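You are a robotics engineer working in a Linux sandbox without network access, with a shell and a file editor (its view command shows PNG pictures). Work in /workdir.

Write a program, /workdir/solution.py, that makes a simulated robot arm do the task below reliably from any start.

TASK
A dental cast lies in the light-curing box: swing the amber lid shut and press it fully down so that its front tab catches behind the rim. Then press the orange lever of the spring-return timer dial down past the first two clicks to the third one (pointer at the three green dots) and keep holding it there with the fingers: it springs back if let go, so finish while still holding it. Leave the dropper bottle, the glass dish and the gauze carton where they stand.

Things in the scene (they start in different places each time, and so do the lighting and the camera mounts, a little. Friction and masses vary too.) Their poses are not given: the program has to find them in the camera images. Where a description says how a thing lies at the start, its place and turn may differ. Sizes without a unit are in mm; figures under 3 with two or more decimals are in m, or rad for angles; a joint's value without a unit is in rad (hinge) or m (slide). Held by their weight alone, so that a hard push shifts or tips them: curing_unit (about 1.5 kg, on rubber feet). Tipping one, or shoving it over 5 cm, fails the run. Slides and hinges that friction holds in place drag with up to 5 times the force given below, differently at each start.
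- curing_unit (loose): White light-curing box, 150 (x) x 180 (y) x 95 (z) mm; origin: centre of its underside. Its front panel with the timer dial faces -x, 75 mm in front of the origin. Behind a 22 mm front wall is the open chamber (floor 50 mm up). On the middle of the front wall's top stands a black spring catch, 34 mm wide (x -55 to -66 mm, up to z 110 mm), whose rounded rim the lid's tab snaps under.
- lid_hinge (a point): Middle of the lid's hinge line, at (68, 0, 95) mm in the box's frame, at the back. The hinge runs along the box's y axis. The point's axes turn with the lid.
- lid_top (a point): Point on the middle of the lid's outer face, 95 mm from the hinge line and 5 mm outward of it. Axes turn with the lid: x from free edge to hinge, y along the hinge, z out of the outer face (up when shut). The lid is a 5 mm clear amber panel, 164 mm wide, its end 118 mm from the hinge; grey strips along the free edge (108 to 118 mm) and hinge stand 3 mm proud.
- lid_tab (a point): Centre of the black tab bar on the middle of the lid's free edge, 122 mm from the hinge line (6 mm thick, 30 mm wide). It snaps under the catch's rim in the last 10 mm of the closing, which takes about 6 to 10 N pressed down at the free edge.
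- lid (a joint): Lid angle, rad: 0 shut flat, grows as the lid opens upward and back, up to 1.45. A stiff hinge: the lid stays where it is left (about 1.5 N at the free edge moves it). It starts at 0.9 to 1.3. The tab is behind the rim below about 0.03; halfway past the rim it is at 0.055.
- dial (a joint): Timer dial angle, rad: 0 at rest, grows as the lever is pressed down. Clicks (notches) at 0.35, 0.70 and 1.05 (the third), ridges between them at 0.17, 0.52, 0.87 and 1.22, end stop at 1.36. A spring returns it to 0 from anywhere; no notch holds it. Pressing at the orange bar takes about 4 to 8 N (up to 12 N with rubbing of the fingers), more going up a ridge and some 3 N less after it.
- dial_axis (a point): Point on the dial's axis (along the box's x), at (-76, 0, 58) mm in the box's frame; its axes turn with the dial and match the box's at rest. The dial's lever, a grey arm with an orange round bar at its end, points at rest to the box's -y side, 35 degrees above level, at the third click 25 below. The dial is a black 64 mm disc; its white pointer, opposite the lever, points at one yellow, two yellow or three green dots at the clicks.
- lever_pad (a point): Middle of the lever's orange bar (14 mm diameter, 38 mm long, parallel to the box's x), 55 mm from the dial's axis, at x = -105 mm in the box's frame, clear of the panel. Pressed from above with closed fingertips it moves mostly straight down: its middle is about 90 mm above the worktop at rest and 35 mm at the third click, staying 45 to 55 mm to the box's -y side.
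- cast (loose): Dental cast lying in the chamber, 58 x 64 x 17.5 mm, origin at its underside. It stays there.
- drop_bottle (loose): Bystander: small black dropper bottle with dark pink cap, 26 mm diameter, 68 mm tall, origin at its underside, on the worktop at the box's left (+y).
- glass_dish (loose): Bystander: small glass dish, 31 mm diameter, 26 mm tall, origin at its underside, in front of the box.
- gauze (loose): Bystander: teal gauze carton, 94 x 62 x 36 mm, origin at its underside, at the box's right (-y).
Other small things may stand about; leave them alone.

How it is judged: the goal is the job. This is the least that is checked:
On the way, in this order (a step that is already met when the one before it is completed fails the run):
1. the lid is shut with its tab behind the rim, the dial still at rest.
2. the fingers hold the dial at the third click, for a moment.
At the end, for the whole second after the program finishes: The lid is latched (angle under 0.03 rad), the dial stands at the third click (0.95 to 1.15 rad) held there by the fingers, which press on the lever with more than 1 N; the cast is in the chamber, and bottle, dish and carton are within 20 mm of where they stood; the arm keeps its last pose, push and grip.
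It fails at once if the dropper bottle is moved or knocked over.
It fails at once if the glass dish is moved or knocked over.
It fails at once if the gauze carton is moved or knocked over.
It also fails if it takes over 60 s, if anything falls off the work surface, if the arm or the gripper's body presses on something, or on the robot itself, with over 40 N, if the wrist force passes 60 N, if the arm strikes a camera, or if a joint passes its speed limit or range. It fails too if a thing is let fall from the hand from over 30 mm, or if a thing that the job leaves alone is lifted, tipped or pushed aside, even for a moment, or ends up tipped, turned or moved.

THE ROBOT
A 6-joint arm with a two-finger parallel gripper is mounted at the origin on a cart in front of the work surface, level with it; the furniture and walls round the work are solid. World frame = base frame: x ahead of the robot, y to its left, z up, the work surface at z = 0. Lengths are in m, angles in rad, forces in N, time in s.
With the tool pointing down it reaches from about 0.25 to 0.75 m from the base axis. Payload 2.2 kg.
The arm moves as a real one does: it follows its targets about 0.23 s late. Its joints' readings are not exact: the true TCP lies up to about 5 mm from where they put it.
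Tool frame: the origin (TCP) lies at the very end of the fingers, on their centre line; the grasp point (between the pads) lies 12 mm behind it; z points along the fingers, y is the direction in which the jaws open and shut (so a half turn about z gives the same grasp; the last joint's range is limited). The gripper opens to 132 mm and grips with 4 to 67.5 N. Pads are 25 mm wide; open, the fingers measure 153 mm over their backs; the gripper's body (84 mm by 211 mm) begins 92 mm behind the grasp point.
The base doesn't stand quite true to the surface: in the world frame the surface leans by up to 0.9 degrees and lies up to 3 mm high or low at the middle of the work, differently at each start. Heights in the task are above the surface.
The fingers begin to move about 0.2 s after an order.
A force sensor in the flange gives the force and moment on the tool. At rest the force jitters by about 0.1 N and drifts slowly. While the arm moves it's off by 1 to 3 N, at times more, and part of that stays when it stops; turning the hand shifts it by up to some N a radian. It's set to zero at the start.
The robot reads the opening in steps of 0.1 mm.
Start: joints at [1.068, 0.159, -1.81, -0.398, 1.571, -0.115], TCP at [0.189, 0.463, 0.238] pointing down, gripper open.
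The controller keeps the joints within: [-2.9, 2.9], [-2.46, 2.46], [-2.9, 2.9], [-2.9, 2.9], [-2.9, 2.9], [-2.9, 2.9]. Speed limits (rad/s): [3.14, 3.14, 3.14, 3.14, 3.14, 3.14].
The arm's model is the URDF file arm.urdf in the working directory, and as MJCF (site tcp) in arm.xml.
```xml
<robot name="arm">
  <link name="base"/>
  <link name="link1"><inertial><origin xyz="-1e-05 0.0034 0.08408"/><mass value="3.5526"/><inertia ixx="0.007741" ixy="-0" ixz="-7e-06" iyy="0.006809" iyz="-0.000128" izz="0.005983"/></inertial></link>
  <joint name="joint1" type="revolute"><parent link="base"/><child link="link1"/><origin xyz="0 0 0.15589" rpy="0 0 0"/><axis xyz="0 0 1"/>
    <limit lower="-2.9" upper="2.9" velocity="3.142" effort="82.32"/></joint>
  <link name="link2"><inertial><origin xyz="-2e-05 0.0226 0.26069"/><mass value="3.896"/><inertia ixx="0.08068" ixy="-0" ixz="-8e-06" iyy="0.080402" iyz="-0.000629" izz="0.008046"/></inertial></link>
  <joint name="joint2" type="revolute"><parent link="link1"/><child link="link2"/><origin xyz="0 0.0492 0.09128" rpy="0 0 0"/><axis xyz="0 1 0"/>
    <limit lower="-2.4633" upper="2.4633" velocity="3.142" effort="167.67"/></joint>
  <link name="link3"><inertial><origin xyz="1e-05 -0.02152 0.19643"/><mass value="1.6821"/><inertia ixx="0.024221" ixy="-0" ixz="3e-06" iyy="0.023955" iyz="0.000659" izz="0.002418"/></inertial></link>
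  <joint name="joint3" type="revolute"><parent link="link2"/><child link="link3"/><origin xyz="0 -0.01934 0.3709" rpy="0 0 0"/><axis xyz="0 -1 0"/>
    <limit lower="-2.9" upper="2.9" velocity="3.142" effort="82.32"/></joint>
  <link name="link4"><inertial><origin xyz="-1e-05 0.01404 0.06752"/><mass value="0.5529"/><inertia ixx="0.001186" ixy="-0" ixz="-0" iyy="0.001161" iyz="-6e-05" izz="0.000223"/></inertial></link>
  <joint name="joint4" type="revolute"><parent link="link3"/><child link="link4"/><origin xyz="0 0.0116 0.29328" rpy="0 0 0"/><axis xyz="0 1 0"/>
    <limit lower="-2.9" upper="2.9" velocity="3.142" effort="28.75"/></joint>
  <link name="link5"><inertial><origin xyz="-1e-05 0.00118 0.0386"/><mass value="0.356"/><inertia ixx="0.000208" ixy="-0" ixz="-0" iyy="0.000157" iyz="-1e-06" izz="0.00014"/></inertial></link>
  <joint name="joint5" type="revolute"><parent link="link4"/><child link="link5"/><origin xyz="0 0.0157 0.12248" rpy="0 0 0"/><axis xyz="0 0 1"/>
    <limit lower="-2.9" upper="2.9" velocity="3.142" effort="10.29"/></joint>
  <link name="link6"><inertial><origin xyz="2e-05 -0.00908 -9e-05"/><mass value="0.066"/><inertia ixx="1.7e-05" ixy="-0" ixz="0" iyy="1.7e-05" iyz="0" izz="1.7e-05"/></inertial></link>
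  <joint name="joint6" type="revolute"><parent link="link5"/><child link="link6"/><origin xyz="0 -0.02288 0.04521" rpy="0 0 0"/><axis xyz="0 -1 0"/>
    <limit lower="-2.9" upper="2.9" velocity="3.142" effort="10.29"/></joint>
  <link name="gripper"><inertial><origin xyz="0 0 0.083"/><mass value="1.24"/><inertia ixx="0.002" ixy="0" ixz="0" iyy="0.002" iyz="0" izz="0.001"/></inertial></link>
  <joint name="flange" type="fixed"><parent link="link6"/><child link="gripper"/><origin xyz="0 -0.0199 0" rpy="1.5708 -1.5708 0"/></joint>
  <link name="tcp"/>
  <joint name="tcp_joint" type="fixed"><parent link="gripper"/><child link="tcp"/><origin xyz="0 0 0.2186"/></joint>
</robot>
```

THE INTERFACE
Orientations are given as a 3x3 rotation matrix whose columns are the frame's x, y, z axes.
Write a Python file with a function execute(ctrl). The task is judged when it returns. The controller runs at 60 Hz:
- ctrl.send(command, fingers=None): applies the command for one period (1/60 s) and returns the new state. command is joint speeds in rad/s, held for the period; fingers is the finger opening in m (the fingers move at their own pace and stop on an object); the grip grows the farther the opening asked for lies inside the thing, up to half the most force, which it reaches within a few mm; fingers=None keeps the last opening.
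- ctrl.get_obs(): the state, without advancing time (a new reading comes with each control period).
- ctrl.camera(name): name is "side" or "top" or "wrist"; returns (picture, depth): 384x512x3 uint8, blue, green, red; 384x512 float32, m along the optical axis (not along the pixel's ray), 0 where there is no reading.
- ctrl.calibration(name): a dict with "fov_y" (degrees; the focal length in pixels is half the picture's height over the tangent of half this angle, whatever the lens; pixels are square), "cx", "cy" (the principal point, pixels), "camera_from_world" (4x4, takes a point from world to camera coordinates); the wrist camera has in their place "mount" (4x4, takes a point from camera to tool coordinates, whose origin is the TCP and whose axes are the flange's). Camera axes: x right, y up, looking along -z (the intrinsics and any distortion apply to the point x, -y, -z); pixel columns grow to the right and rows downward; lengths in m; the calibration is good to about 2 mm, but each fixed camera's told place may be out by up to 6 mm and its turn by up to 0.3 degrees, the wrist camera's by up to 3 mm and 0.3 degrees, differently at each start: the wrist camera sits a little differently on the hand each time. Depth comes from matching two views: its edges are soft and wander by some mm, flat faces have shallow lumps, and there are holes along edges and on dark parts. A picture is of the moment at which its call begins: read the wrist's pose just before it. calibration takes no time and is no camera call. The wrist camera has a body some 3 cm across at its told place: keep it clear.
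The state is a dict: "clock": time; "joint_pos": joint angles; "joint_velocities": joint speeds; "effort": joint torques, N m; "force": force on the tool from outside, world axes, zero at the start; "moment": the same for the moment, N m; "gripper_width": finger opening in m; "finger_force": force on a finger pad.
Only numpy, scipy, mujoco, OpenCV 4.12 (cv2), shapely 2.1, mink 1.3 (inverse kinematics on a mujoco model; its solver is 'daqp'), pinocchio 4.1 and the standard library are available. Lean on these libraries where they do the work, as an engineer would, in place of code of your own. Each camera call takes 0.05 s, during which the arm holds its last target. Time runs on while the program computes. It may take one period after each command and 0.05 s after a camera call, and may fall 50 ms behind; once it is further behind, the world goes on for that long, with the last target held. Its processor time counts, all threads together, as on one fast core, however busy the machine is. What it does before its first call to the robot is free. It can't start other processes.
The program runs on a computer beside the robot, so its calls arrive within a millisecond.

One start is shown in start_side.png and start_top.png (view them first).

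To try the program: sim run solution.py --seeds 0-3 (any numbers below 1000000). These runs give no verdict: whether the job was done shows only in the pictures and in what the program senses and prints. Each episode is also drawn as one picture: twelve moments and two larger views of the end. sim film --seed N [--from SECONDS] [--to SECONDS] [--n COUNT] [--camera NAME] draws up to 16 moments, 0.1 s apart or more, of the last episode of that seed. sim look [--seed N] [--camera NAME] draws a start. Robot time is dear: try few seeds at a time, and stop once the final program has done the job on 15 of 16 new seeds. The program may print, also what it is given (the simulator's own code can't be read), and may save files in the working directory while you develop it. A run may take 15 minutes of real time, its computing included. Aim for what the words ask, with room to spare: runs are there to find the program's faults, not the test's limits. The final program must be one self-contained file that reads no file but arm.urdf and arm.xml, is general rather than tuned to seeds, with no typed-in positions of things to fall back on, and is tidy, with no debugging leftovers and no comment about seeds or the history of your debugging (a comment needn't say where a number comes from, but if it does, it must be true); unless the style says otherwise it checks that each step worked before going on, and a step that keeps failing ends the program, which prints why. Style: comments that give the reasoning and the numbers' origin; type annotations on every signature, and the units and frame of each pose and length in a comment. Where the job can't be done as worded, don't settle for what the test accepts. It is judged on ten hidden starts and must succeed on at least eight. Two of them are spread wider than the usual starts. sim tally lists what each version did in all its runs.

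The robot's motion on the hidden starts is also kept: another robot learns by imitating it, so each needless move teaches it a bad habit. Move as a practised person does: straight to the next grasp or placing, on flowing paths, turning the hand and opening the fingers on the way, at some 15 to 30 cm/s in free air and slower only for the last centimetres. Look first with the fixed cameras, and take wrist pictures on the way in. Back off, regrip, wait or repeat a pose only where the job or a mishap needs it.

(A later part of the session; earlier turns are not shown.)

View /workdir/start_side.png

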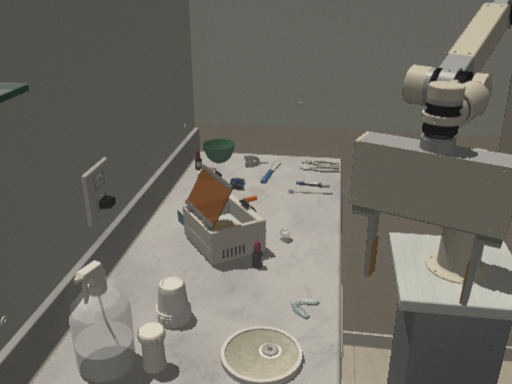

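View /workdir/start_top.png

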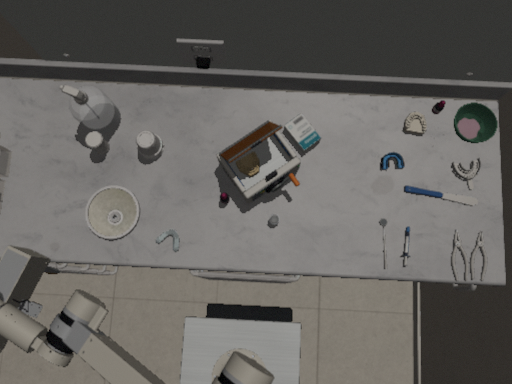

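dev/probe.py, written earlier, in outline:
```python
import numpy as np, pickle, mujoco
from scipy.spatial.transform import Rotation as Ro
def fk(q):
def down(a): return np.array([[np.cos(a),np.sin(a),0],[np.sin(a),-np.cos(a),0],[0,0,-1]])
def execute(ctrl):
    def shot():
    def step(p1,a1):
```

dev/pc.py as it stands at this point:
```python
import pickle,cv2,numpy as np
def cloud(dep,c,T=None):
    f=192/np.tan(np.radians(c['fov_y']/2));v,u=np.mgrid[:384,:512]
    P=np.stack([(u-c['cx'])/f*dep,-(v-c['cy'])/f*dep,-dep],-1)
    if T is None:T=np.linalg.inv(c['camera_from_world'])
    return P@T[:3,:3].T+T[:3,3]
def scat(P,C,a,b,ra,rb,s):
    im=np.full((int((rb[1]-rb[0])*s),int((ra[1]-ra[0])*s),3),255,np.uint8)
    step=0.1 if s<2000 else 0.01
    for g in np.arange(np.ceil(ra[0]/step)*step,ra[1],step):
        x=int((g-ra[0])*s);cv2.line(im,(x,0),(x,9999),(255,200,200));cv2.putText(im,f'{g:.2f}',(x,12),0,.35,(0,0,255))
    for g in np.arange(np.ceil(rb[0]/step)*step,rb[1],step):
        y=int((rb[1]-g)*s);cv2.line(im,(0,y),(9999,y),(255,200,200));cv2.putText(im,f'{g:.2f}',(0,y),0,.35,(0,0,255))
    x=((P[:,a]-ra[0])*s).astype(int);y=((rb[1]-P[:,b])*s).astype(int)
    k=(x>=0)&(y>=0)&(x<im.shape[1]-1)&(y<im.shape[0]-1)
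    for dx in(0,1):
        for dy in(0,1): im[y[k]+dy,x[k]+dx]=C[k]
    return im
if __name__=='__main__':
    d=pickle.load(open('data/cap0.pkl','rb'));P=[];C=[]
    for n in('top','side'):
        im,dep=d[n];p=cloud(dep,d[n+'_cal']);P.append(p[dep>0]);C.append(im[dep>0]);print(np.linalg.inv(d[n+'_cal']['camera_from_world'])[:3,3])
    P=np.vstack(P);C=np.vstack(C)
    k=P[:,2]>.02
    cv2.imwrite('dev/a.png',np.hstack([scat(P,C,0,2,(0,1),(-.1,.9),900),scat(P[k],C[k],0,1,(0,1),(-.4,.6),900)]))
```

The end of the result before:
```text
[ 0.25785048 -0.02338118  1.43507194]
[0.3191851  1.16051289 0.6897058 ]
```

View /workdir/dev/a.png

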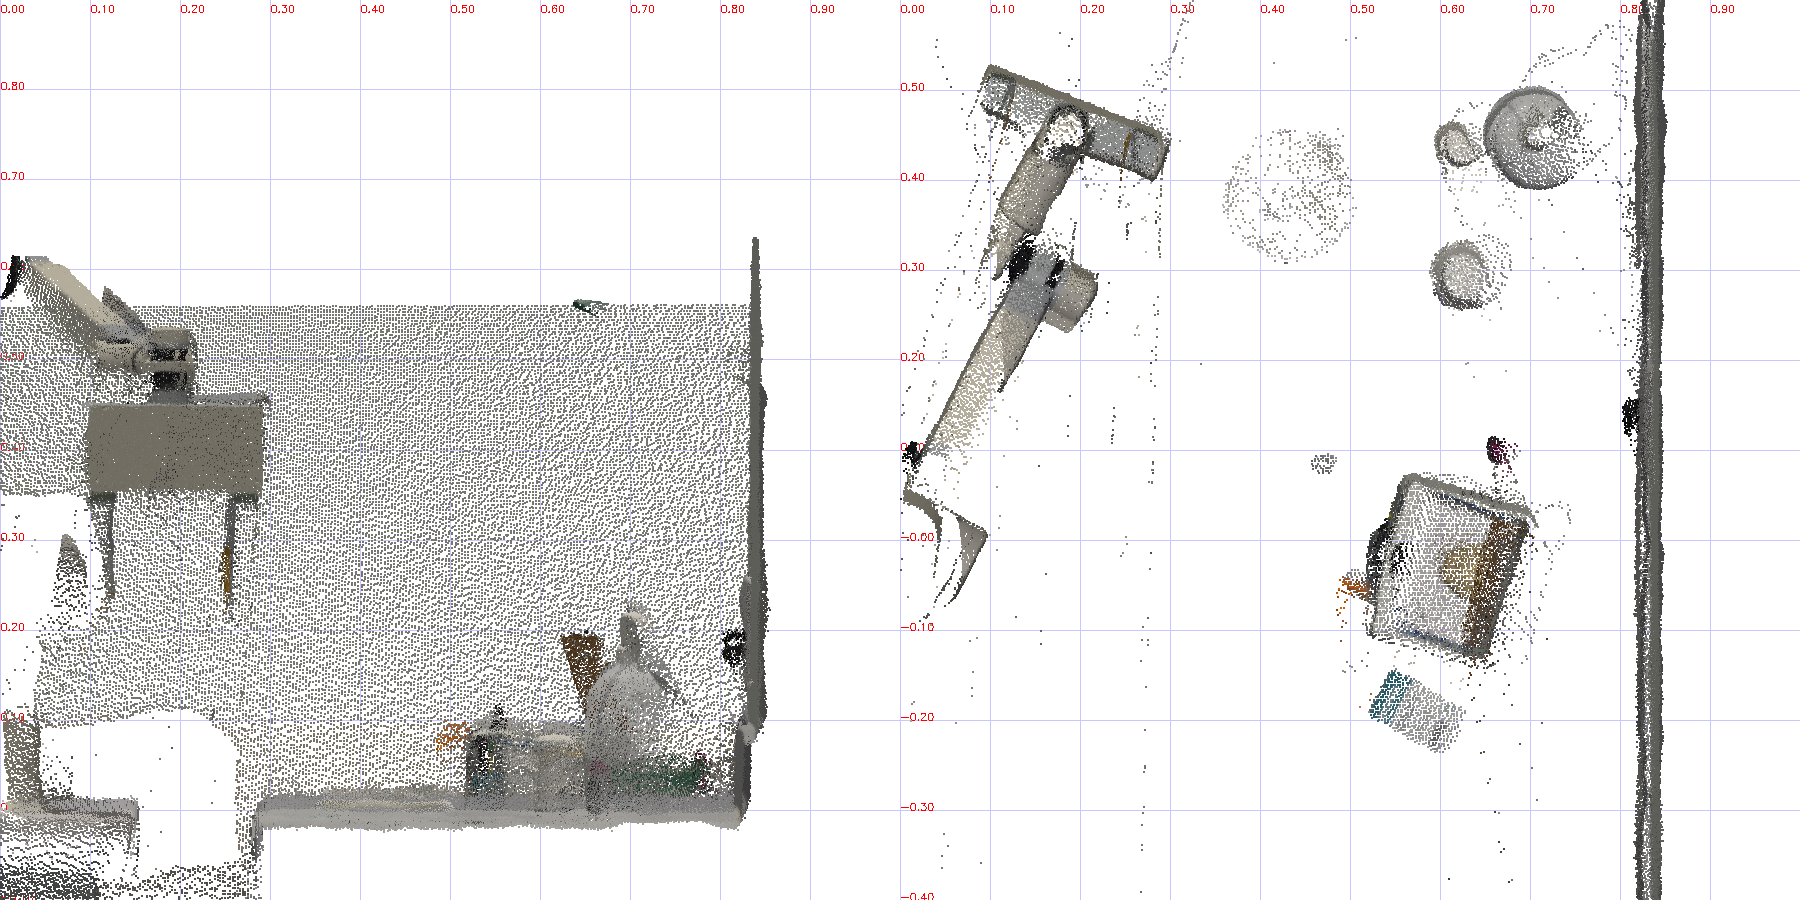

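```bash
cd /workdir; sim run dev/probe.py --seeds 0; cat > dev/s2.py <<'E'
import pickle,cv2,numpy as np,sys
sys.path.insert(0,'dev')
from probe import fk
from pc import *
log,shots=pickle.load(open('data/probe.pkl','rb'))
cv2.imwrite('dev/a.png',cv2.resize(np.vstack([np.hstack([s['wrist'][0] for s in shots[i:i+3]]) for i in (0,3)]),None,fx=1.3,fy=1.3))
for (q,o) in log[-92:-20:2]: print(round(o['clock'],3),round(fk(q)[0][2]*1000,2),round(fk(o['joint_pos'])[0][2]*1000,2),o['force'].round(2))
for (q,o) in log[::20]: print(round(o['clock'],3),(fk(q)[0]*1000).round(1),((fk(o['joint_pos'])[0]-fk(q)[0])*1000).round(1),o['force'].round(2),o['gripper_width'],o['finger_force'])
ims=[]
for s in (shots[4],shots[5],shots[6]):
    c=s['side_cal'];f=192/np.tan(np.radians(c['fov_y']/2));p=c['camera_from_world']@np.r_[fk(s['obs']['joint_pos'])[0]+[0,0,.06],1]
    u=int(c['cx']+f*p[0]/-p[2]);v=int(c['cy']-f*p[1]/-p[2])
    ims.append(cv2.resize(s['side'][0][v-70:v+70,u-60:u+60],None,fx=5,fy=5,interpolation=cv2.INTER_CUBIC))
cv2.imwrite('dev/b.png',np.hstack(ims))
E
python dev/s2.py
```

View /workdir/dev/a.png

View /workdir/dev/b.png

```text
seed 0: ran (14.22 s)
  peaks (forces smoothed over 0.04 s; joint_speed as a share of its limit): {'wrist_N': 1.35, 'joint_speed': 0.59}
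seed 0 drawn, picture: /workdir/pics/film_13_0.png
1 run
11.25 200.0 200.83 [ 4.91 -5.07 -0.14]
11.433 199.0 200.84 [ 4.88 -4.51  0.03]
11.467 197.0 200.85 [ 4.58 -4.87 -0.21]
11.5 195.0 200.85 [ 4.67 -4.78 -0.19]
11.533 193.0 200.74 [ 4.57 -5.14  0.58]
11.567 191.0 200.45 [ 4.79 -4.77  0.26]
11.6 189.0 199.94 [ 4.25 -5.21 -0.13]
11.633 187.0 199.59 [ 4.35 -5.43  0.63]
11.667 185.0 199.22 [ 4.89 -5.22  1.04]
11.7 183.0 198.23 [ 5.07 -4.99  0.86]
11.733 181.0 196.56 [ 5.86 -5.14  0.79]
11.767 179.0 194.43 [ 4.86 -5.24  0.38]
11.8 177.0 192.09 [ 5.14 -4.66  0.42]
11.833 175.0 189.75 [ 4.6  -5.11 -0.19]
11.867 173.0 187.48 [ 4.13 -5.16  0.07]
11.9 171.0 185.31 [ 5.49 -5.14 -0.09]
11.933 170.0 183.22 [ 5.74 -5.17  0.23]
11.967 170.0 181.16 [ 5.   -4.75 -0.21]
12.0 170.0 179.15 [ 5.11 -5.15 -0.22]
12.033 170.0 177.21 [ 4.92 -5.37 -0.55]
12.067 170.0 175.51 [ 5.35 -5.13 -0.41]
12.1 170.0 174.14 [ 4.81 -4.99 -0.58]
12.133 170.0 173.14 [ 4.86 -4.85 -0.53]
12.167 170.0 172.46 [ 4.88 -4.86 -0.4 ]
12.2 170.0 172.02 [ 5.12 -4.82  0.17]
12.233 170.0 171.76 [ 4.99 -4.47  0.07]
12.267 170.0 171.58 [ 4.63 -5.06  0.03]
12.3 170.0 171.47 [ 4.62 -4.43 -0.12]
12.333 170.0 171.38 [ 5.07 -4.37  0.46]
12.367 170.0 171.31 [ 5.02 -4.61  0.21]
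12.4 170.0 171.24 [ 4.59 -4.51  0.35]
12.433 170.0 171.18 [ 4.58 -4.38  0.22]
12.467 170.0 171.14 [ 4.74 -4.33  0.29]
12.5 170.0 171.09 [ 5.06 -4.63  0.42]
12.533 170.0 171.05 [ 4.92 -4.33  0.32]
12.567 170.0 171.01 [ 4.9  -4.42 -0.01]
0.017 [188.9 462.4 237.6] [-0. -0. -0.] [0.18 0.07 0.02] 0.132336 0.0
0.35 [196.1 453.4 238.6] [-7.   9.2  0.5] [-0.35  0.83  0.16] 0.101664 0.0
0.683 [231.8 409.  243.1] [-25.2  32.9  -1.7] [-1.69  0.87 -0.07] 0.008928 0.0
1.017 [297.8 326.7 251.6] [-42.8  58.8  -3. ] [ 0.02  0.7  -0.37] 0.000432 0.0
1.35 [379.1 225.4 262. ] [-51.   70.7  -4.1] [-0.81  1.18 -0.72] 0.000432 0.0
1.733 [453.7 132.5 271.5] [-43.2  55.2  -2.4] [-0.23  1.09 -0.32] 0.000432 0.0
2.117 [502.5  71.8 277.8] [-27.1  33.7   0. ] [-1.38  0.1   0.43] 0.000432 0.0
2.5 [519.3  50.8 279.9] [-8.1  9.8  1.3] [-0.94 -0.06 -0.25] 0.000432 0.0
2.833 [520.  50. 280.] [-0.4  0.8  0.9] [-0.75  0.29 -0.08] 0.000432 0.0
3.167 [520.  50. 280.] [0.3 0.1 0.9] [-1.11  0.46 -0.57] 0.000432 0.0
3.65 [519.1  48.3 278.2] [1.3 1.6 2.7] [-0.9   0.5  -0.11] 0.000432 0.0
3.983 [506.4  25.1 252.8] [10.7 17.1 17.7] [-0.84  0.75  0.37] 0.000432 0.0
4.317 [482.6 -18.6 205.2] [17.2 28.9 30.3] [-0.68  0.74  0.12] 0.000432 0.0
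4.65 [464.  -52.6 168. ] [12.8 20.7 24.8] [-0.37  0.18 -0.29] 0.000432 0.0
4.983 [460. -60. 160.] [3.  3.6 6.3] [-0.5   0.02 -0.3 ] 0.000432 0.0
5.317 [460. -60. 160.] [0.9 0.1 1.4] [-0.96  0.06  0.02] 0.000432 0.0
5.8 [460. -60. 160.] [ 0.6 -0.1  0.8] [-0.86  0.29 -0.11] 0.000432 0.0
6.133 [460. -60. 160.] [ 0.6 -0.2  0.8] [-0.92  0.16 -0.06] 0.000432 0.0
6.467 [460. -60. 160.] [ 0.6 -0.1  0.8] [ 0.35 -0.39  0.24] 0.000432 0.0
6.8 [460. -60. 160.] [ 0.6 -0.1  0.8] [ 3.55 -2.46 -0.  ] 0.000432 0.0
7.133 [460. -60. 160.] [ 0.6 -0.1  0.8] [ 4.59 -4.94  0.7 ] 0.000432 0.0
7.467 [460. -60. 160.] [ 0.6 -0.1  0.8] [ 5.19 -6.57  0.  ] 0.000432 0.0
7.8 [460. -60. 160.] [ 0.6 -0.1  0.8] [ 5.67 -6.   -0.03] 0.000432 0.0
8.283 [459.6 -58.6 160.1] [ 1.  -1.6  0.7] [ 5.36 -6.23 -0.12] 0.000432 0.0
8.617 [453.  -34.1 162.5] [  4.7 -21.4  -4. ] [ 5.1  -8.16 -0.72] 0.000432 0.0
8.95 [435.8  30.1 168.8] [ 14.  -45.1  -3.3] [ 3.69 -7.64 -0.37] 0.000432 0.0
9.283 [410.5 124.5 178. ] [ 19.7 -63.5  -5. ] [ 5.53 -6.8  -0.14] 0.000432 0.0
9.617 [383.6 224.5 187.8] [ 16.9 -66.7  -8.5] [ 6.62 -5.81  0.07] 0.000432 0.0
9.95 [362.6 303.1 195.4] [ 13.5 -51.6  -3. ] [ 4.61 -4.62 -0.41] 0.000432 0.0
10.283 [351.8 343.2 199.3] [  5.7 -25.6  -0.4] [ 4.66 -4.91 -0.12] 0.000432 0.0
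10.617 [350. 350. 200.] [ 1.1 -3.9  0.6] [ 5.04 -4.94  0.19] 0.000432 0.0
10.95 [350. 350. 200.] [ 0.4 -0.   0.8] [ 4.95 -4.89  0.08] 0.000432 0.0
11.433 [350. 350. 199.] [0.4 0.3 1.8] [ 4.88 -4.51  0.03] 0.000432 0.0
11.767 [350. 350. 179.] [ 1.9  1.5 15.4] [ 4.86 -5.24  0.38] 0.000432 0.0
12.1 [350. 350. 170.] [0.3 0.3 4.1] [ 4.81 -4.99 -0.58] 0.000432 0.0
12.433 [350. 350. 170.] [0.6 0.5 1.2] [ 4.58 -4.38  0.22] 0.000432 0.0
12.767 [350. 350. 170.] [0.5 0.4 0.9] [ 4.94 -4.79  0.28] 0.000432 0.0
```

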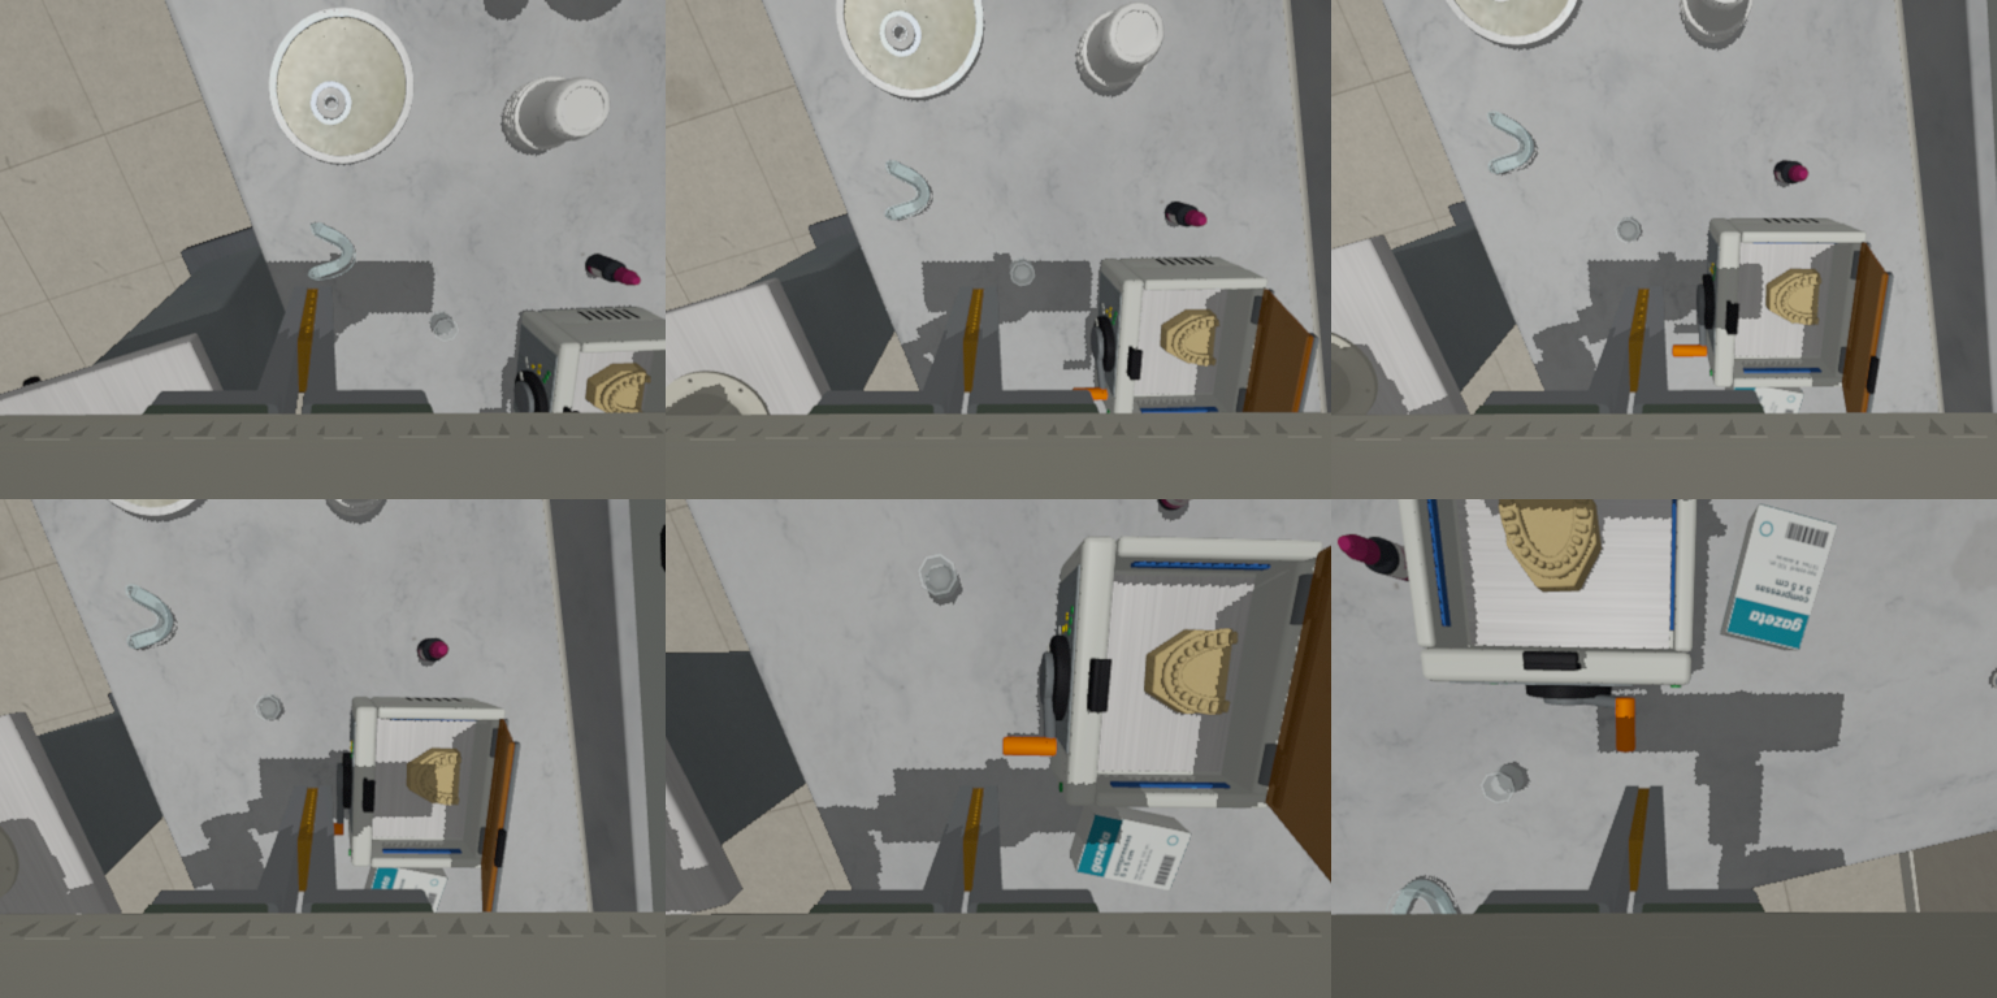

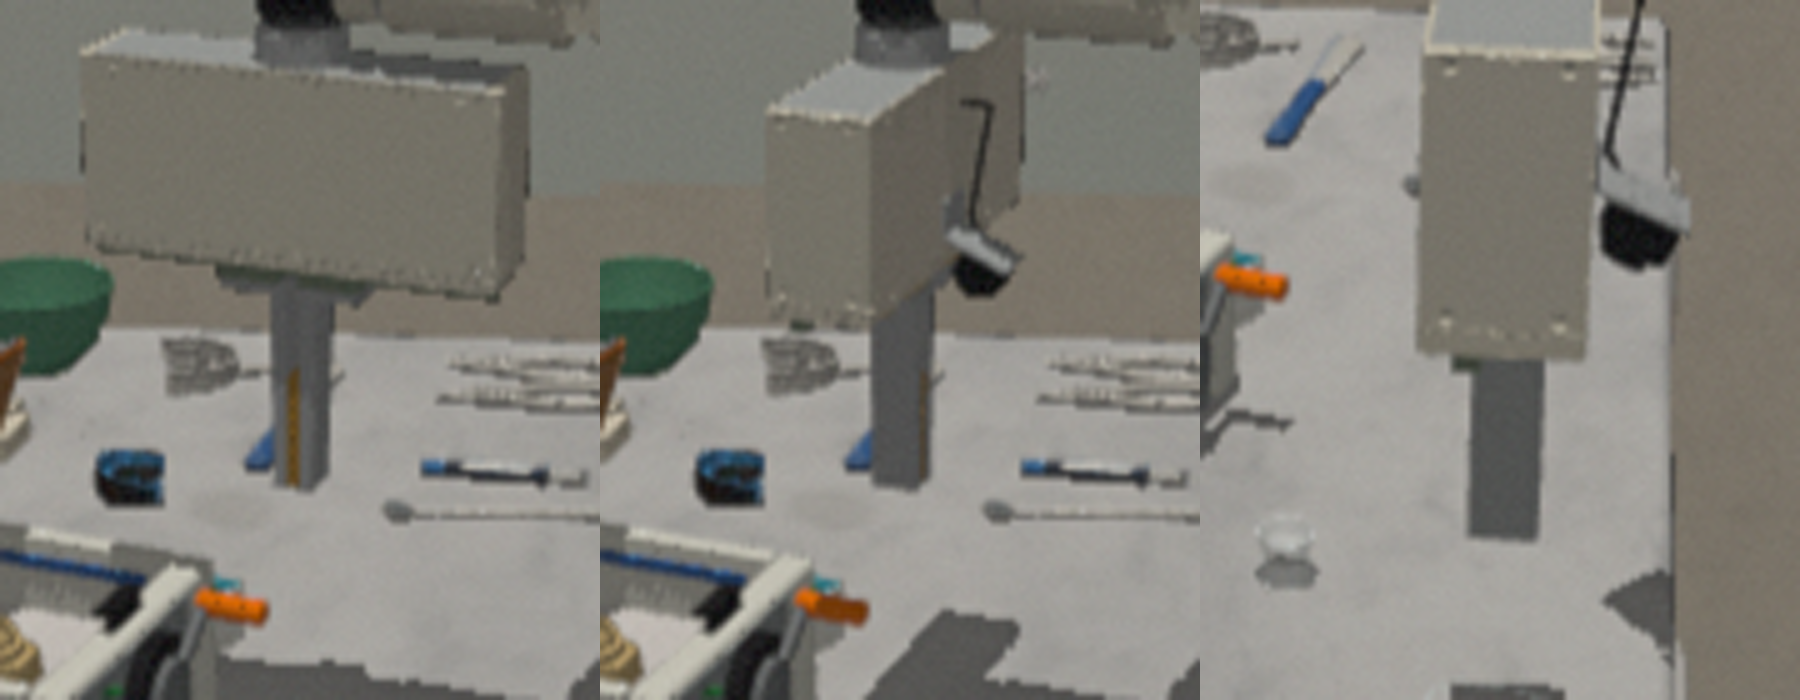

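```bash
cd /workdir; cat > dev/s3.py <<'E'
import pickle,cv2,numpy as np,sys
sys.path.insert(0,'dev')
from probe import fk
from pc import *
log,shots=pickle.load(open('data/probe.pkl','rb'))
rows=[]
def Tw(s):
    p,R,_=fk(s['obs']['joint_pos']);T=np.eye(4);T[:3,:3]=R;T[:3,3]=p;return T@s['wrist_cal']['mount']
a=-.27;Rb=np.array([[np.cos(a),-np.sin(a),0],[np.sin(a),np.cos(a),0],[0,0,1]])
d=pickle.load(open('data/cap0.pkl','rb'))
for im,dep,c,T in [(*s['wrist'],s['wrist_cal'],Tw(s)) for s in (shots[2],shots[3])]+[(*d['top'],d['top_cal'],None),(*d['side'],d['side_cal'],None)]:
    P=(cloud(dep,c,T)[dep>0]-[.612,-.03,0])@Rb;C=im[dep>0]
    k=(abs(P[:,1])<.06);k2=(P[:,2]>.03)&(P[:,2]<.24);k3=abs(P[:,0]+.01)<.04
    rows.append(np.hstack([scat(P[k],C[k],0,2,(-.14,.11),(-.02,.23),2200),scat(P[k2],C[k2],0,1,(-.14,.11),(-.125,.125),2200),scat(P[k3],C[k3],1,2,(-.125,.125),(-.02,.23),2200)]))
cv2.imwrite('dev/a.png',np.vstack(rows[:2]));cv2.imwrite('dev/b.png',np.vstack(rows[2:]))
E
python dev/s3.py
```

View /workdir/dev/a.png

View /workdir/dev/b.png

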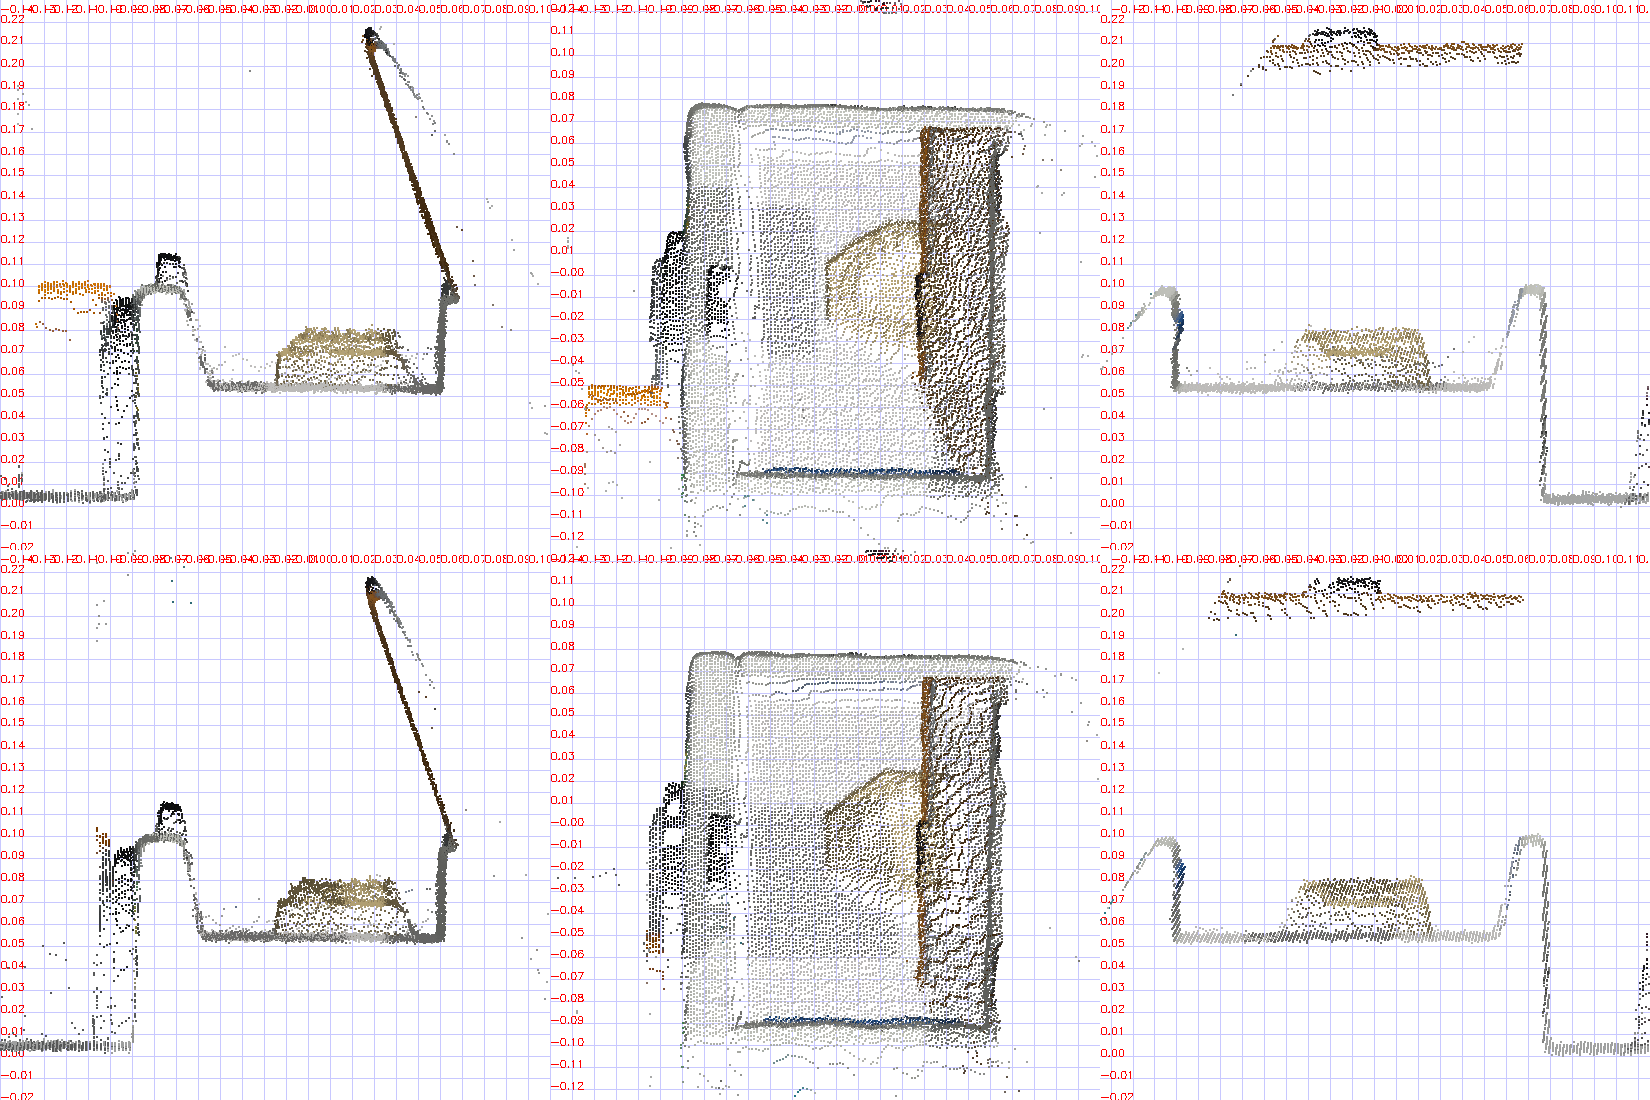

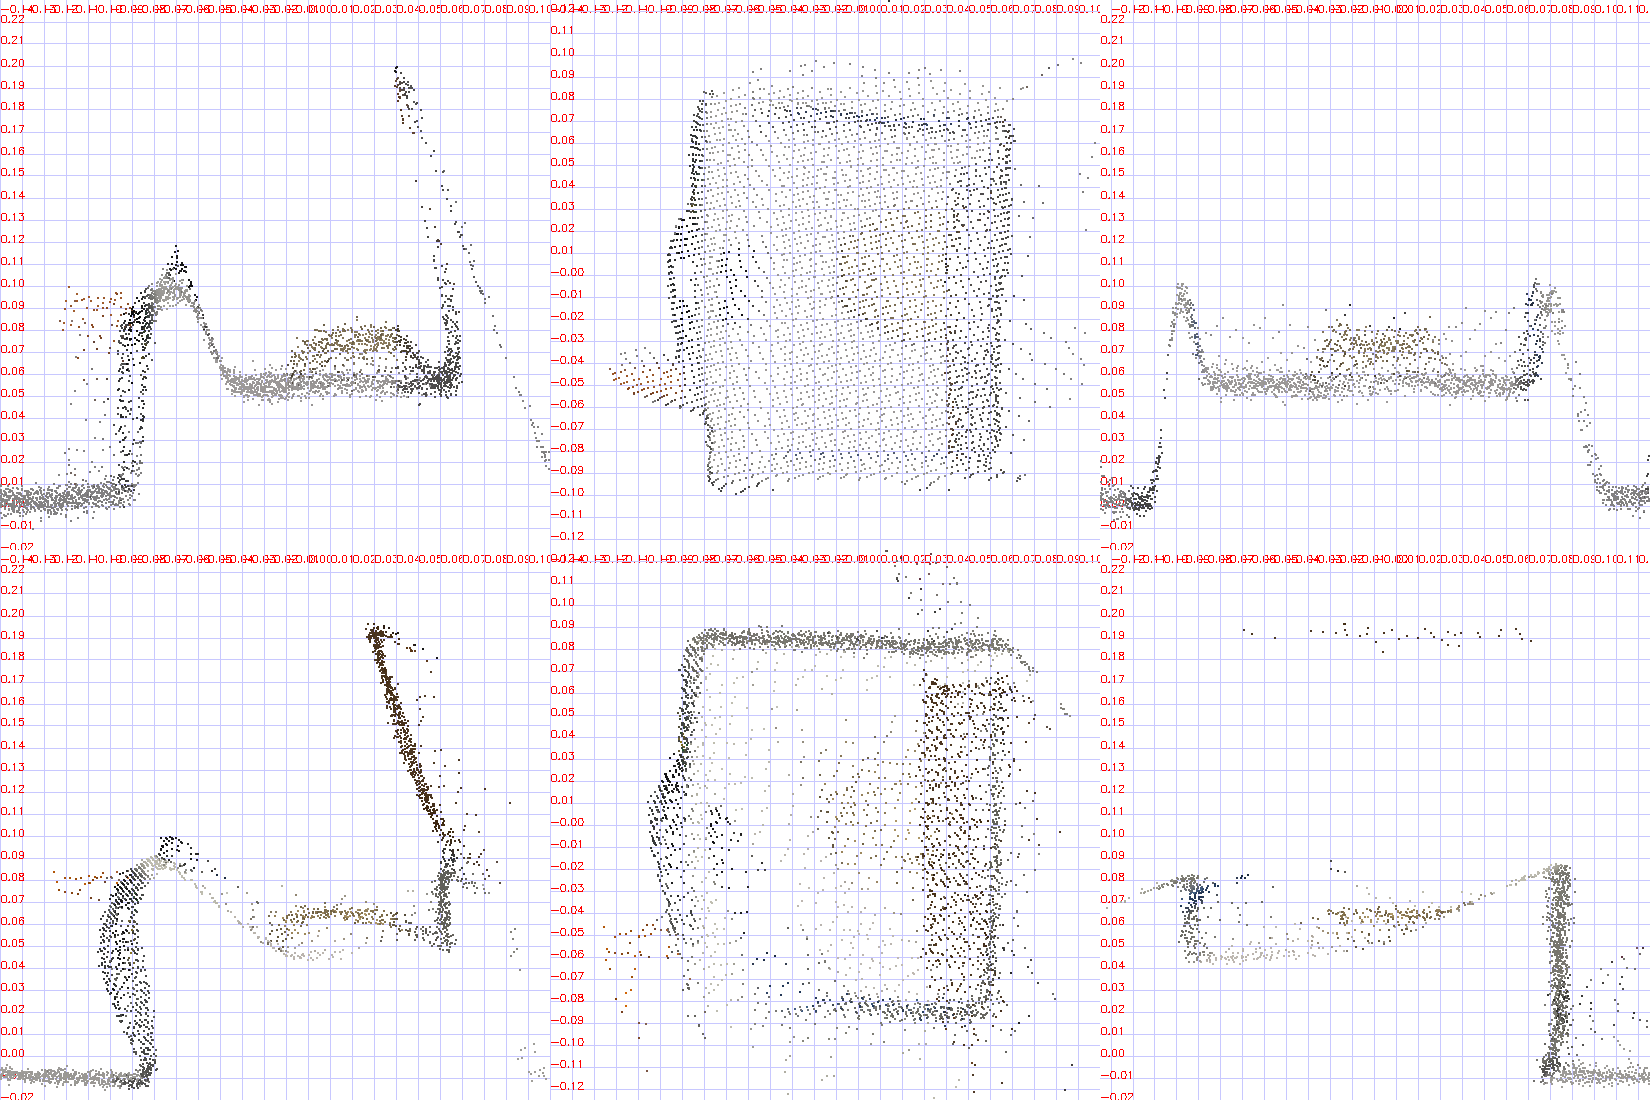

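```bash
cd /workdir; cat > solution.py <<'E'
"""Shut the curing box's lid, then hold its timer lever at the third click.

Both jobs are pushes with the shut fingers, in one flowing motion:
  1. The fixed cameras find the box; a wrist picture on the way in refines it.
  2. The fingertips hook behind the lid, draw it along its arc and press it home.
  3. They hop to the lever; a wrist picture on the way checks the lid and finds the bar.
  4. They follow the bar down to the third click and stay there.

Units are m, rad, N and s. Frames:
  world  the robot's base frame;
  box    origin under the box's middle, x front to back, y along the hinge, z up;
  tool   origin at the fingertips (TCP), z along the fingers, y across the jaws.
A pose is a 4x4 matrix; "world from box" takes box coordinates to world coordinates.
"""
from __future__ import annotations

from collections.abc import Iterator
from dataclasses import dataclass
from typing import Any

import cv2
import mink
import mujoco
import numpy as np
from scipy.ndimage import gaussian_filter1d
from scipy.optimize import least_squares
from scipy.spatial.transform import Rotation, Slerp

cv2.setNumThreads(1)  # the time of all threads is charged, so more of them gain nothing

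Array = np.ndarray
DT = 1 / 60  # s, control period

# The box (m, box frame), from the task's text unless noted.
BOX_LOW, BOX_HIGH = np.array([-0.075, -0.090, 0.0]), np.array([0.075, 0.090, 0.095])
# The side and back walls are 11 mm thick in wrist depth pictures; the chamber is open upward.
CHAMBER_LOW, CHAMBER_HIGH = np.array([-0.053, -0.079, 0.050]), np.array([0.064, 0.079, 1.0])
HINGE = np.array([0.068, 0.0, 0.095])
LID_THICKNESS, LID_LENGTH, LID_STRIP = 0.005, 0.118, 0.003
CATCH_TOP = 0.110
DIAL_AXIS_Z, LEVER_LENGTH, BAR_X, BAR_RADIUS = 0.058, 0.055, -0.105, 0.007
LEVER_REST = np.radians(35)  # rad above level
THIRD_CLICK = 1.05  # rad of the dial
LATCHED = 0.03  # rad of the lid, below which the tab is behind the rim

# Half the shut fingers' thickness along tool y (m): (153 - 132) / 2 mm.
FINGER_HALF = 0.0105


class StepFailed(Exception):
    """A step could not be done; the message says why."""


# ---------------------------------------------------------------- geometry

def make_pose(rotation: Array, position: Array) -> Array:
    """4x4 pose from a 3x3 rotation and a position (m)."""
    pose = np.eye(4)
    pose[:3, :3], pose[:3, 3] = rotation, position
    return pose


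def apply(pose: Array, points: Array) -> Array:
    """Points (m, ... x 3) taken through a pose."""
    return points @ pose[:3, :3].T + pose[:3, 3]


def to_local(pose: Array, points: Array) -> Array:
    """Points (m, ... x 3) taken through the inverse of a pose."""
    return (points - pose[:3, 3]) @ pose[:3, :3]


def within(points: Array, low: Array | tuple, high: Array | tuple) -> Array:
    """Mask of the points between two corners (m, all in one frame)."""
    return np.all((points > low) & (points < high), axis=-1)


def block_distance(points: Array, low: Array, high: Array) -> Array:
    """Signed distance (m) to the nearest face plane of a block; negative inside."""
    return np.maximum(low - points, points - high).max(axis=-1)


def scene_distance(points: Array) -> Array:
    """Signed distance (m) from points (m, box frame) to the lidless box or the worktop."""
    shell = np.maximum(block_distance(points, BOX_LOW, BOX_HIGH),
                       -block_distance(points, CHAMBER_LOW, CHAMBER_HIGH))
    return np.minimum(shell, points[:, 2])


def lid_point(angle: float, radius: float, outward: float) -> Array:
    """Point (m, box frame) `radius` along the lid from the hinge and `outward` of it (m)."""
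    cos, sin = np.cos(angle), np.sin(angle)
    return HINGE + radius * np.array([-cos, 0, sin]) + outward * np.array([sin, 0, cos])


def bar_centre(dial: float) -> Array:
    """Middle of the orange bar (m, box frame) at a dial angle (rad)."""
    slope = LEVER_REST - dial
    return np.array([BAR_X, -LEVER_LENGTH * np.cos(slope),
                     DIAL_AXIS_Z + LEVER_LENGTH * np.sin(slope)])


# -------------------------------------------------------------- perception

@dataclass
class View:
    """One camera picture and where it was taken from."""
    picture: Array  # blue, green, red
    depth: Array  # m along the optical axis
    calibration: dict[str, Any]
    pose: Array  # world from camera

    def rays(self, columns: Array, rows: Array) -> Array:
        """Pixels' rays (world frame), scaled to 1 m of depth."""
        cal = self.calibration
        focal = self.depth.shape[0] / 2 / np.tan(np.radians(cal["fov_y"]) / 2)
        local = np.stack([(columns - cal["cx"]) / focal, (cal["cy"] - rows) / focal,
                          -np.ones(np.shape(rows))], axis=-1)
        return local @ self.pose[:3, :3].T

    def cloud(self, stride: int) -> Array:
        """Points (m, world frame) of every `stride`-th pixel that has a reading."""
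        rows, columns = (stride * index for index in np.nonzero(self.depth[::stride, ::stride]))
        return self.pose[:3, 3] + self.rays(columns, rows) * self.depth[rows, columns, None]


def fixed_view(ctrl: Any, name: str) -> View:
    """A picture from a fixed camera."""
    cal = ctrl.calibration(name)
    return View(*ctrl.camera(name), cal, np.linalg.inv(cal["camera_from_world"]))


def thin(points: Array, count: int) -> Array:
    """At most `count` of the points, evenly picked, to bound the time a fit takes."""
    return points[np.linspace(0, len(points) - 1, min(count, len(points))).astype(int)]


def level(points: Array) -> Array:
    """Points (m, world frame) with z replaced by the height above the worktop.

    The worktop's lean and a camera's mounting error each shift heights by some mm;
    measuring from the worktop as that camera sees it removes both.
    """
    # Beyond 0.25 m, where the arm's reach begins, so that the cart's top is left out.
    flat = thin(points[(np.abs(points[:, 2]) < 0.03) & (points[:, 0] > 0.25)], 1500)
    if len(flat) < 300:
        raise StepFailed("a fixed camera does not see the worktop")
    basis = np.c_[flat[:, :2], np.ones(len(flat))]
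    plane = least_squares(lambda c: basis @ c - flat[:, 2], np.zeros(3), lambda _: basis.copy(),
                          loss="cauchy", f_scale=0.003, ftol=1e-4).x
    return np.c_[points[:, :2], points[:, 2] - points[:, :2] @ plane[:2] - plane[2]]


def match_box(points: Array) -> Array:
    """Rough pose (world from box) from levelled points seen from above (m, world frame).

    Slides the box's outline over a height map at every heading that shows the robot the
    front panel. Heights do not depend on the lighting, as colours would.
    """
    cell, half = 0.005, 24  # m per cell; cells from the template's middle to its edge
    low, high = np.array([0.2, -0.6, -0.02]), np.array([0.9, 0.6, 0.25])  # m, the arm's reach
    points = points[within(points, low, high)]
    heights = np.zeros(np.ceil((high - low)[:2] / cell).astype(int) + 1, np.float32)
    np.maximum.at(heights, tuple(np.rint((points - low)[:, :2] / cell).astype(int).T),
                  np.minimum(points[:, 2], BOX_HIGH[2]))
    grid = np.moveaxis(np.mgrid[-half:half + 1, -half:half + 1, 0:1], 0, -1)[:, :, 0] * cell
    best_score, best_pose = -1.0, np.eye(4)
    for yaw in np.radians(np.arange(-80, 81, 5)):
        rotation = Rotation.from_euler("z", yaw).as_matrix()
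        local = (grid @ rotation)[..., :2]
        template = np.where(within(local, BOX_LOW[:2], BOX_HIGH[:2]), BOX_HIGH[2], 0.0)
        # The open lid covers the back of the chamber, so only its front part looks low.
        template[within(local, CHAMBER_LOW[:2], (0.02, CHAMBER_HIGH[1]))] = CHAMBER_LOW[2]
        scores = cv2.matchTemplate(heights, template.astype(np.float32), cv2.TM_CCOEFF_NORMED)
        _, score, _, (column, row) = cv2.minMaxLoc(scores)
        if score > best_score:
            centre = low[:2] + (np.array([row, column]) + half) * cell
            best_score, best_pose = score, make_pose(rotation, np.r_[centre, 0.0])
    if best_score < 0.65:  # the box scores 0.8 or more
        raise StepFailed(f"nothing on the worktop looks like the box (score {best_score:.2f})")
    return best_pose


def fit_box(points: Array, guess: Array, noise: float) -> Array:
    """Pose (world from box) that lays the box and worktop on points (m, world frame).

    `guess` is a pose within about 15 mm; `noise` (m) is the points' scatter.
    """
    local = to_local(guess, points)
    # The lid, catch and dial are not in the model: leave out the space they fill.
    dial = within(local, (-0.2, -0.07, 0.015), (BOX_LOW[0] + 0.005, 0.04, 0.2))
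    local = local[within(local, (-0.10, -0.11, -0.02), (0.09, 0.11, 0.105)) & ~dial]
    if len(local) < 300:
        raise StepFailed("too little of the box is in view")
    local = thin(local, 1200)

    def shift(x: Array) -> Array:
        return make_pose(Rotation.from_rotvec(x[3:]).as_matrix(), x[:3])

    def misfit(x: Array) -> Array:
        return scene_distance(to_local(shift(x), local))

    x = np.zeros(6)  # m, rad
    for scale in (3 * noise, noise):  # wide to pull in, then narrow to shed the soft edges
        x = least_squares(misfit, x, loss="cauchy", f_scale=scale, x_scale=[1, 1, 1, 10, 10, 10],
                          ftol=1e-3, max_nfev=12).x
    if np.mean(np.abs(misfit(x)) < 2 * noise) < 0.5:
        raise StepFailed("the depth picture does not fit the box")
    return guess @ shift(x)


def open_lid_angle(points: Array, box: Array) -> float:
    """Angle (rad) of the open lid from points (m, world frame); `box` is world from box."""
    local = to_local(box, points) - HINGE
    radius = np.hypot(local[:, 0], local[:, 2])
    # The lid's outer part, above the catch: near the hinge its angle hardly shows.
    lid = (radius > 0.07) & (radius < 0.125) & (np.abs(local[:, 1]) < 0.075) & (local[:, 2] > 0.025)
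    if lid.sum() < 20:
        raise StepFailed("the open lid is not in view")
    # Either face may be the one in view, so take the points for the panel's middle.
    angles = np.arctan2(local[lid, 2], -local[lid, 0]) - LID_THICKNESS / 2 / radius[lid]
    return float(np.median(angles))


def survey(ctrl: Any) -> tuple[Array, float]:
    """The box's pose (world from box) and the lid's angle (rad) from the fixed cameras."""
    top = level(fixed_view(ctrl, "top").cloud(1))
    rough = match_box(top)
    points = np.vstack([top, level(fixed_view(ctrl, "side").cloud(2))])
    box = fit_box(points, rough, noise=0.004)
    return box, open_lid_angle(points, box)
E
cat > dev/t1.py <<'E'
import sys,pickle,time,numpy as np
sys.path[:0]=['.','dev']
import solution as S
from probe import fk
from scipy.spatial.transform import Rotation as Ro
class C:
    def __init__(s,d):s.d=d
    def camera(s,n):return s.d[n]
    def calibration(s,n):return s.d[n+'_cal']
def pp(T):return (T[:3,3]*1000).round(1),Ro.from_matrix(T[:3,:3]).as_euler('xyz',degrees=True).round(2)
for k in range(12):
    c=C(pickle.load(open(f'data/cap{k}.pkl','rb')));t=time.process_time()
    b,a=S.survey(c);t=time.process_time()-t
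    print(k,*pp(S.match_box(S.level(S.fixed_view(c,'top').cloud(1)))),*pp(b),round(a,3),round(t,3))
    if k==0:b0=b
log,shots=pickle.load(open('data/probe.pkl','rb'))
for s in shots[:6]:
    p,R,_=fk(s['obs']['joint_pos']);v=S.View(*s['wrist'],s['wrist_cal'],S.make_pose(R,p)@s['wrist_cal']['mount'])
    t=time.process_time()
    try:
        P=v.cloud(2);b=S.fit_box(P,b0,.0015);print(S.to_local(b,p).round(3),*pp(b),S.open_lid_angle(P,b),time.process_time()-t)
    except S.StepFailed as e:print(e)
E
OMP_NUM_THREADS=1 OPENBLAS_NUM_THREADS=1 python dev/t1.py
```

```text
0 [610. -35.   0.] [  0.   0. -15.] [613.4 -36.6   2.1] [  0.18  -1.82 -15.53] 1.251 0.083
1 [535. -20.   0.] [  0.   0. -10.] [538.5 -15.6   2.4] [  0.31  -0.79 -11.18] 0.942 0.071
2 [580.  25.   0.] [  0.   0. -10.] [586.   23.7   2.9] [ 0.36 -1.86 -8.89] 1.067 0.073
3 [610. -90.   0.] [0. 0. 5.] [618.2 -85.4   2.3] [-0.49 -1.14  4.68] 1.136 0.071
4 [580. -75.   0.] [  0.   0. -10.] [584.8 -78.5   1.3] [ 0.35 -0.54 -8.98] 1.145 0.076
5 [505. 165.   0.] [ 0.  0. 20.] [505.5 169.8   2.4] [ 0.48 -0.9  22.68] 0.95 0.07
6 [560.  20.   0.] [0. 0. 5.] [567.1  28.    1.5] [ 0.49 -1.32  5.41] 1.34 0.07
7 [580.  70.   0.] [  0.   0. -20.] [583.5  69.    2. ] [ -0.12  -0.92 -19.2 ] 1.069 0.068
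8 [525.  70.   0.] [ 0.  0. 10.] [527.5  71.6   1.3] [ 0.17 -0.49 11.04] 1.278 0.068
9 [530. -45.   0.] [  0.   0. -15.] [539.  -40.9   2.4] [  0.14  -1.46 -13.09] 0.953 0.066
10 [540. -50.   0.] [  0.   0. -15.] [547.4 -47.5   2.6] [  0.05  -1.65 -14.76] 1.152 0.066
11 [635. -25.   0.] [ 0.  0. 30.] [633.8 -25.9   1.8] [ 0.13 -0.56 27.55] 1.239 0.068
the open lid is not in view
[-0.215  0.128  0.268] [607.1 -31.9   3.5] [ -0.12   0.42 -16.59] 1.212244665037036 0.015004019999999896
[-0.145  0.088  0.275] [604.5 -41.6   3.7] [ -0.09   0.61 -16.19] 1.2092779294039078 0.016055900000000012
[-0.11   0.063  0.276] [604.2 -40.9   4. ] [ -0.04   0.66 -16.59] 1.223574744574101 0.016029789999999933
[-0.135 -0.059  0.157] [606.3 -41.3   3.1] [  0.19   0.33 -16.37] 1.2066288323959884 0.015907860000000218
the open lid is not in view
```

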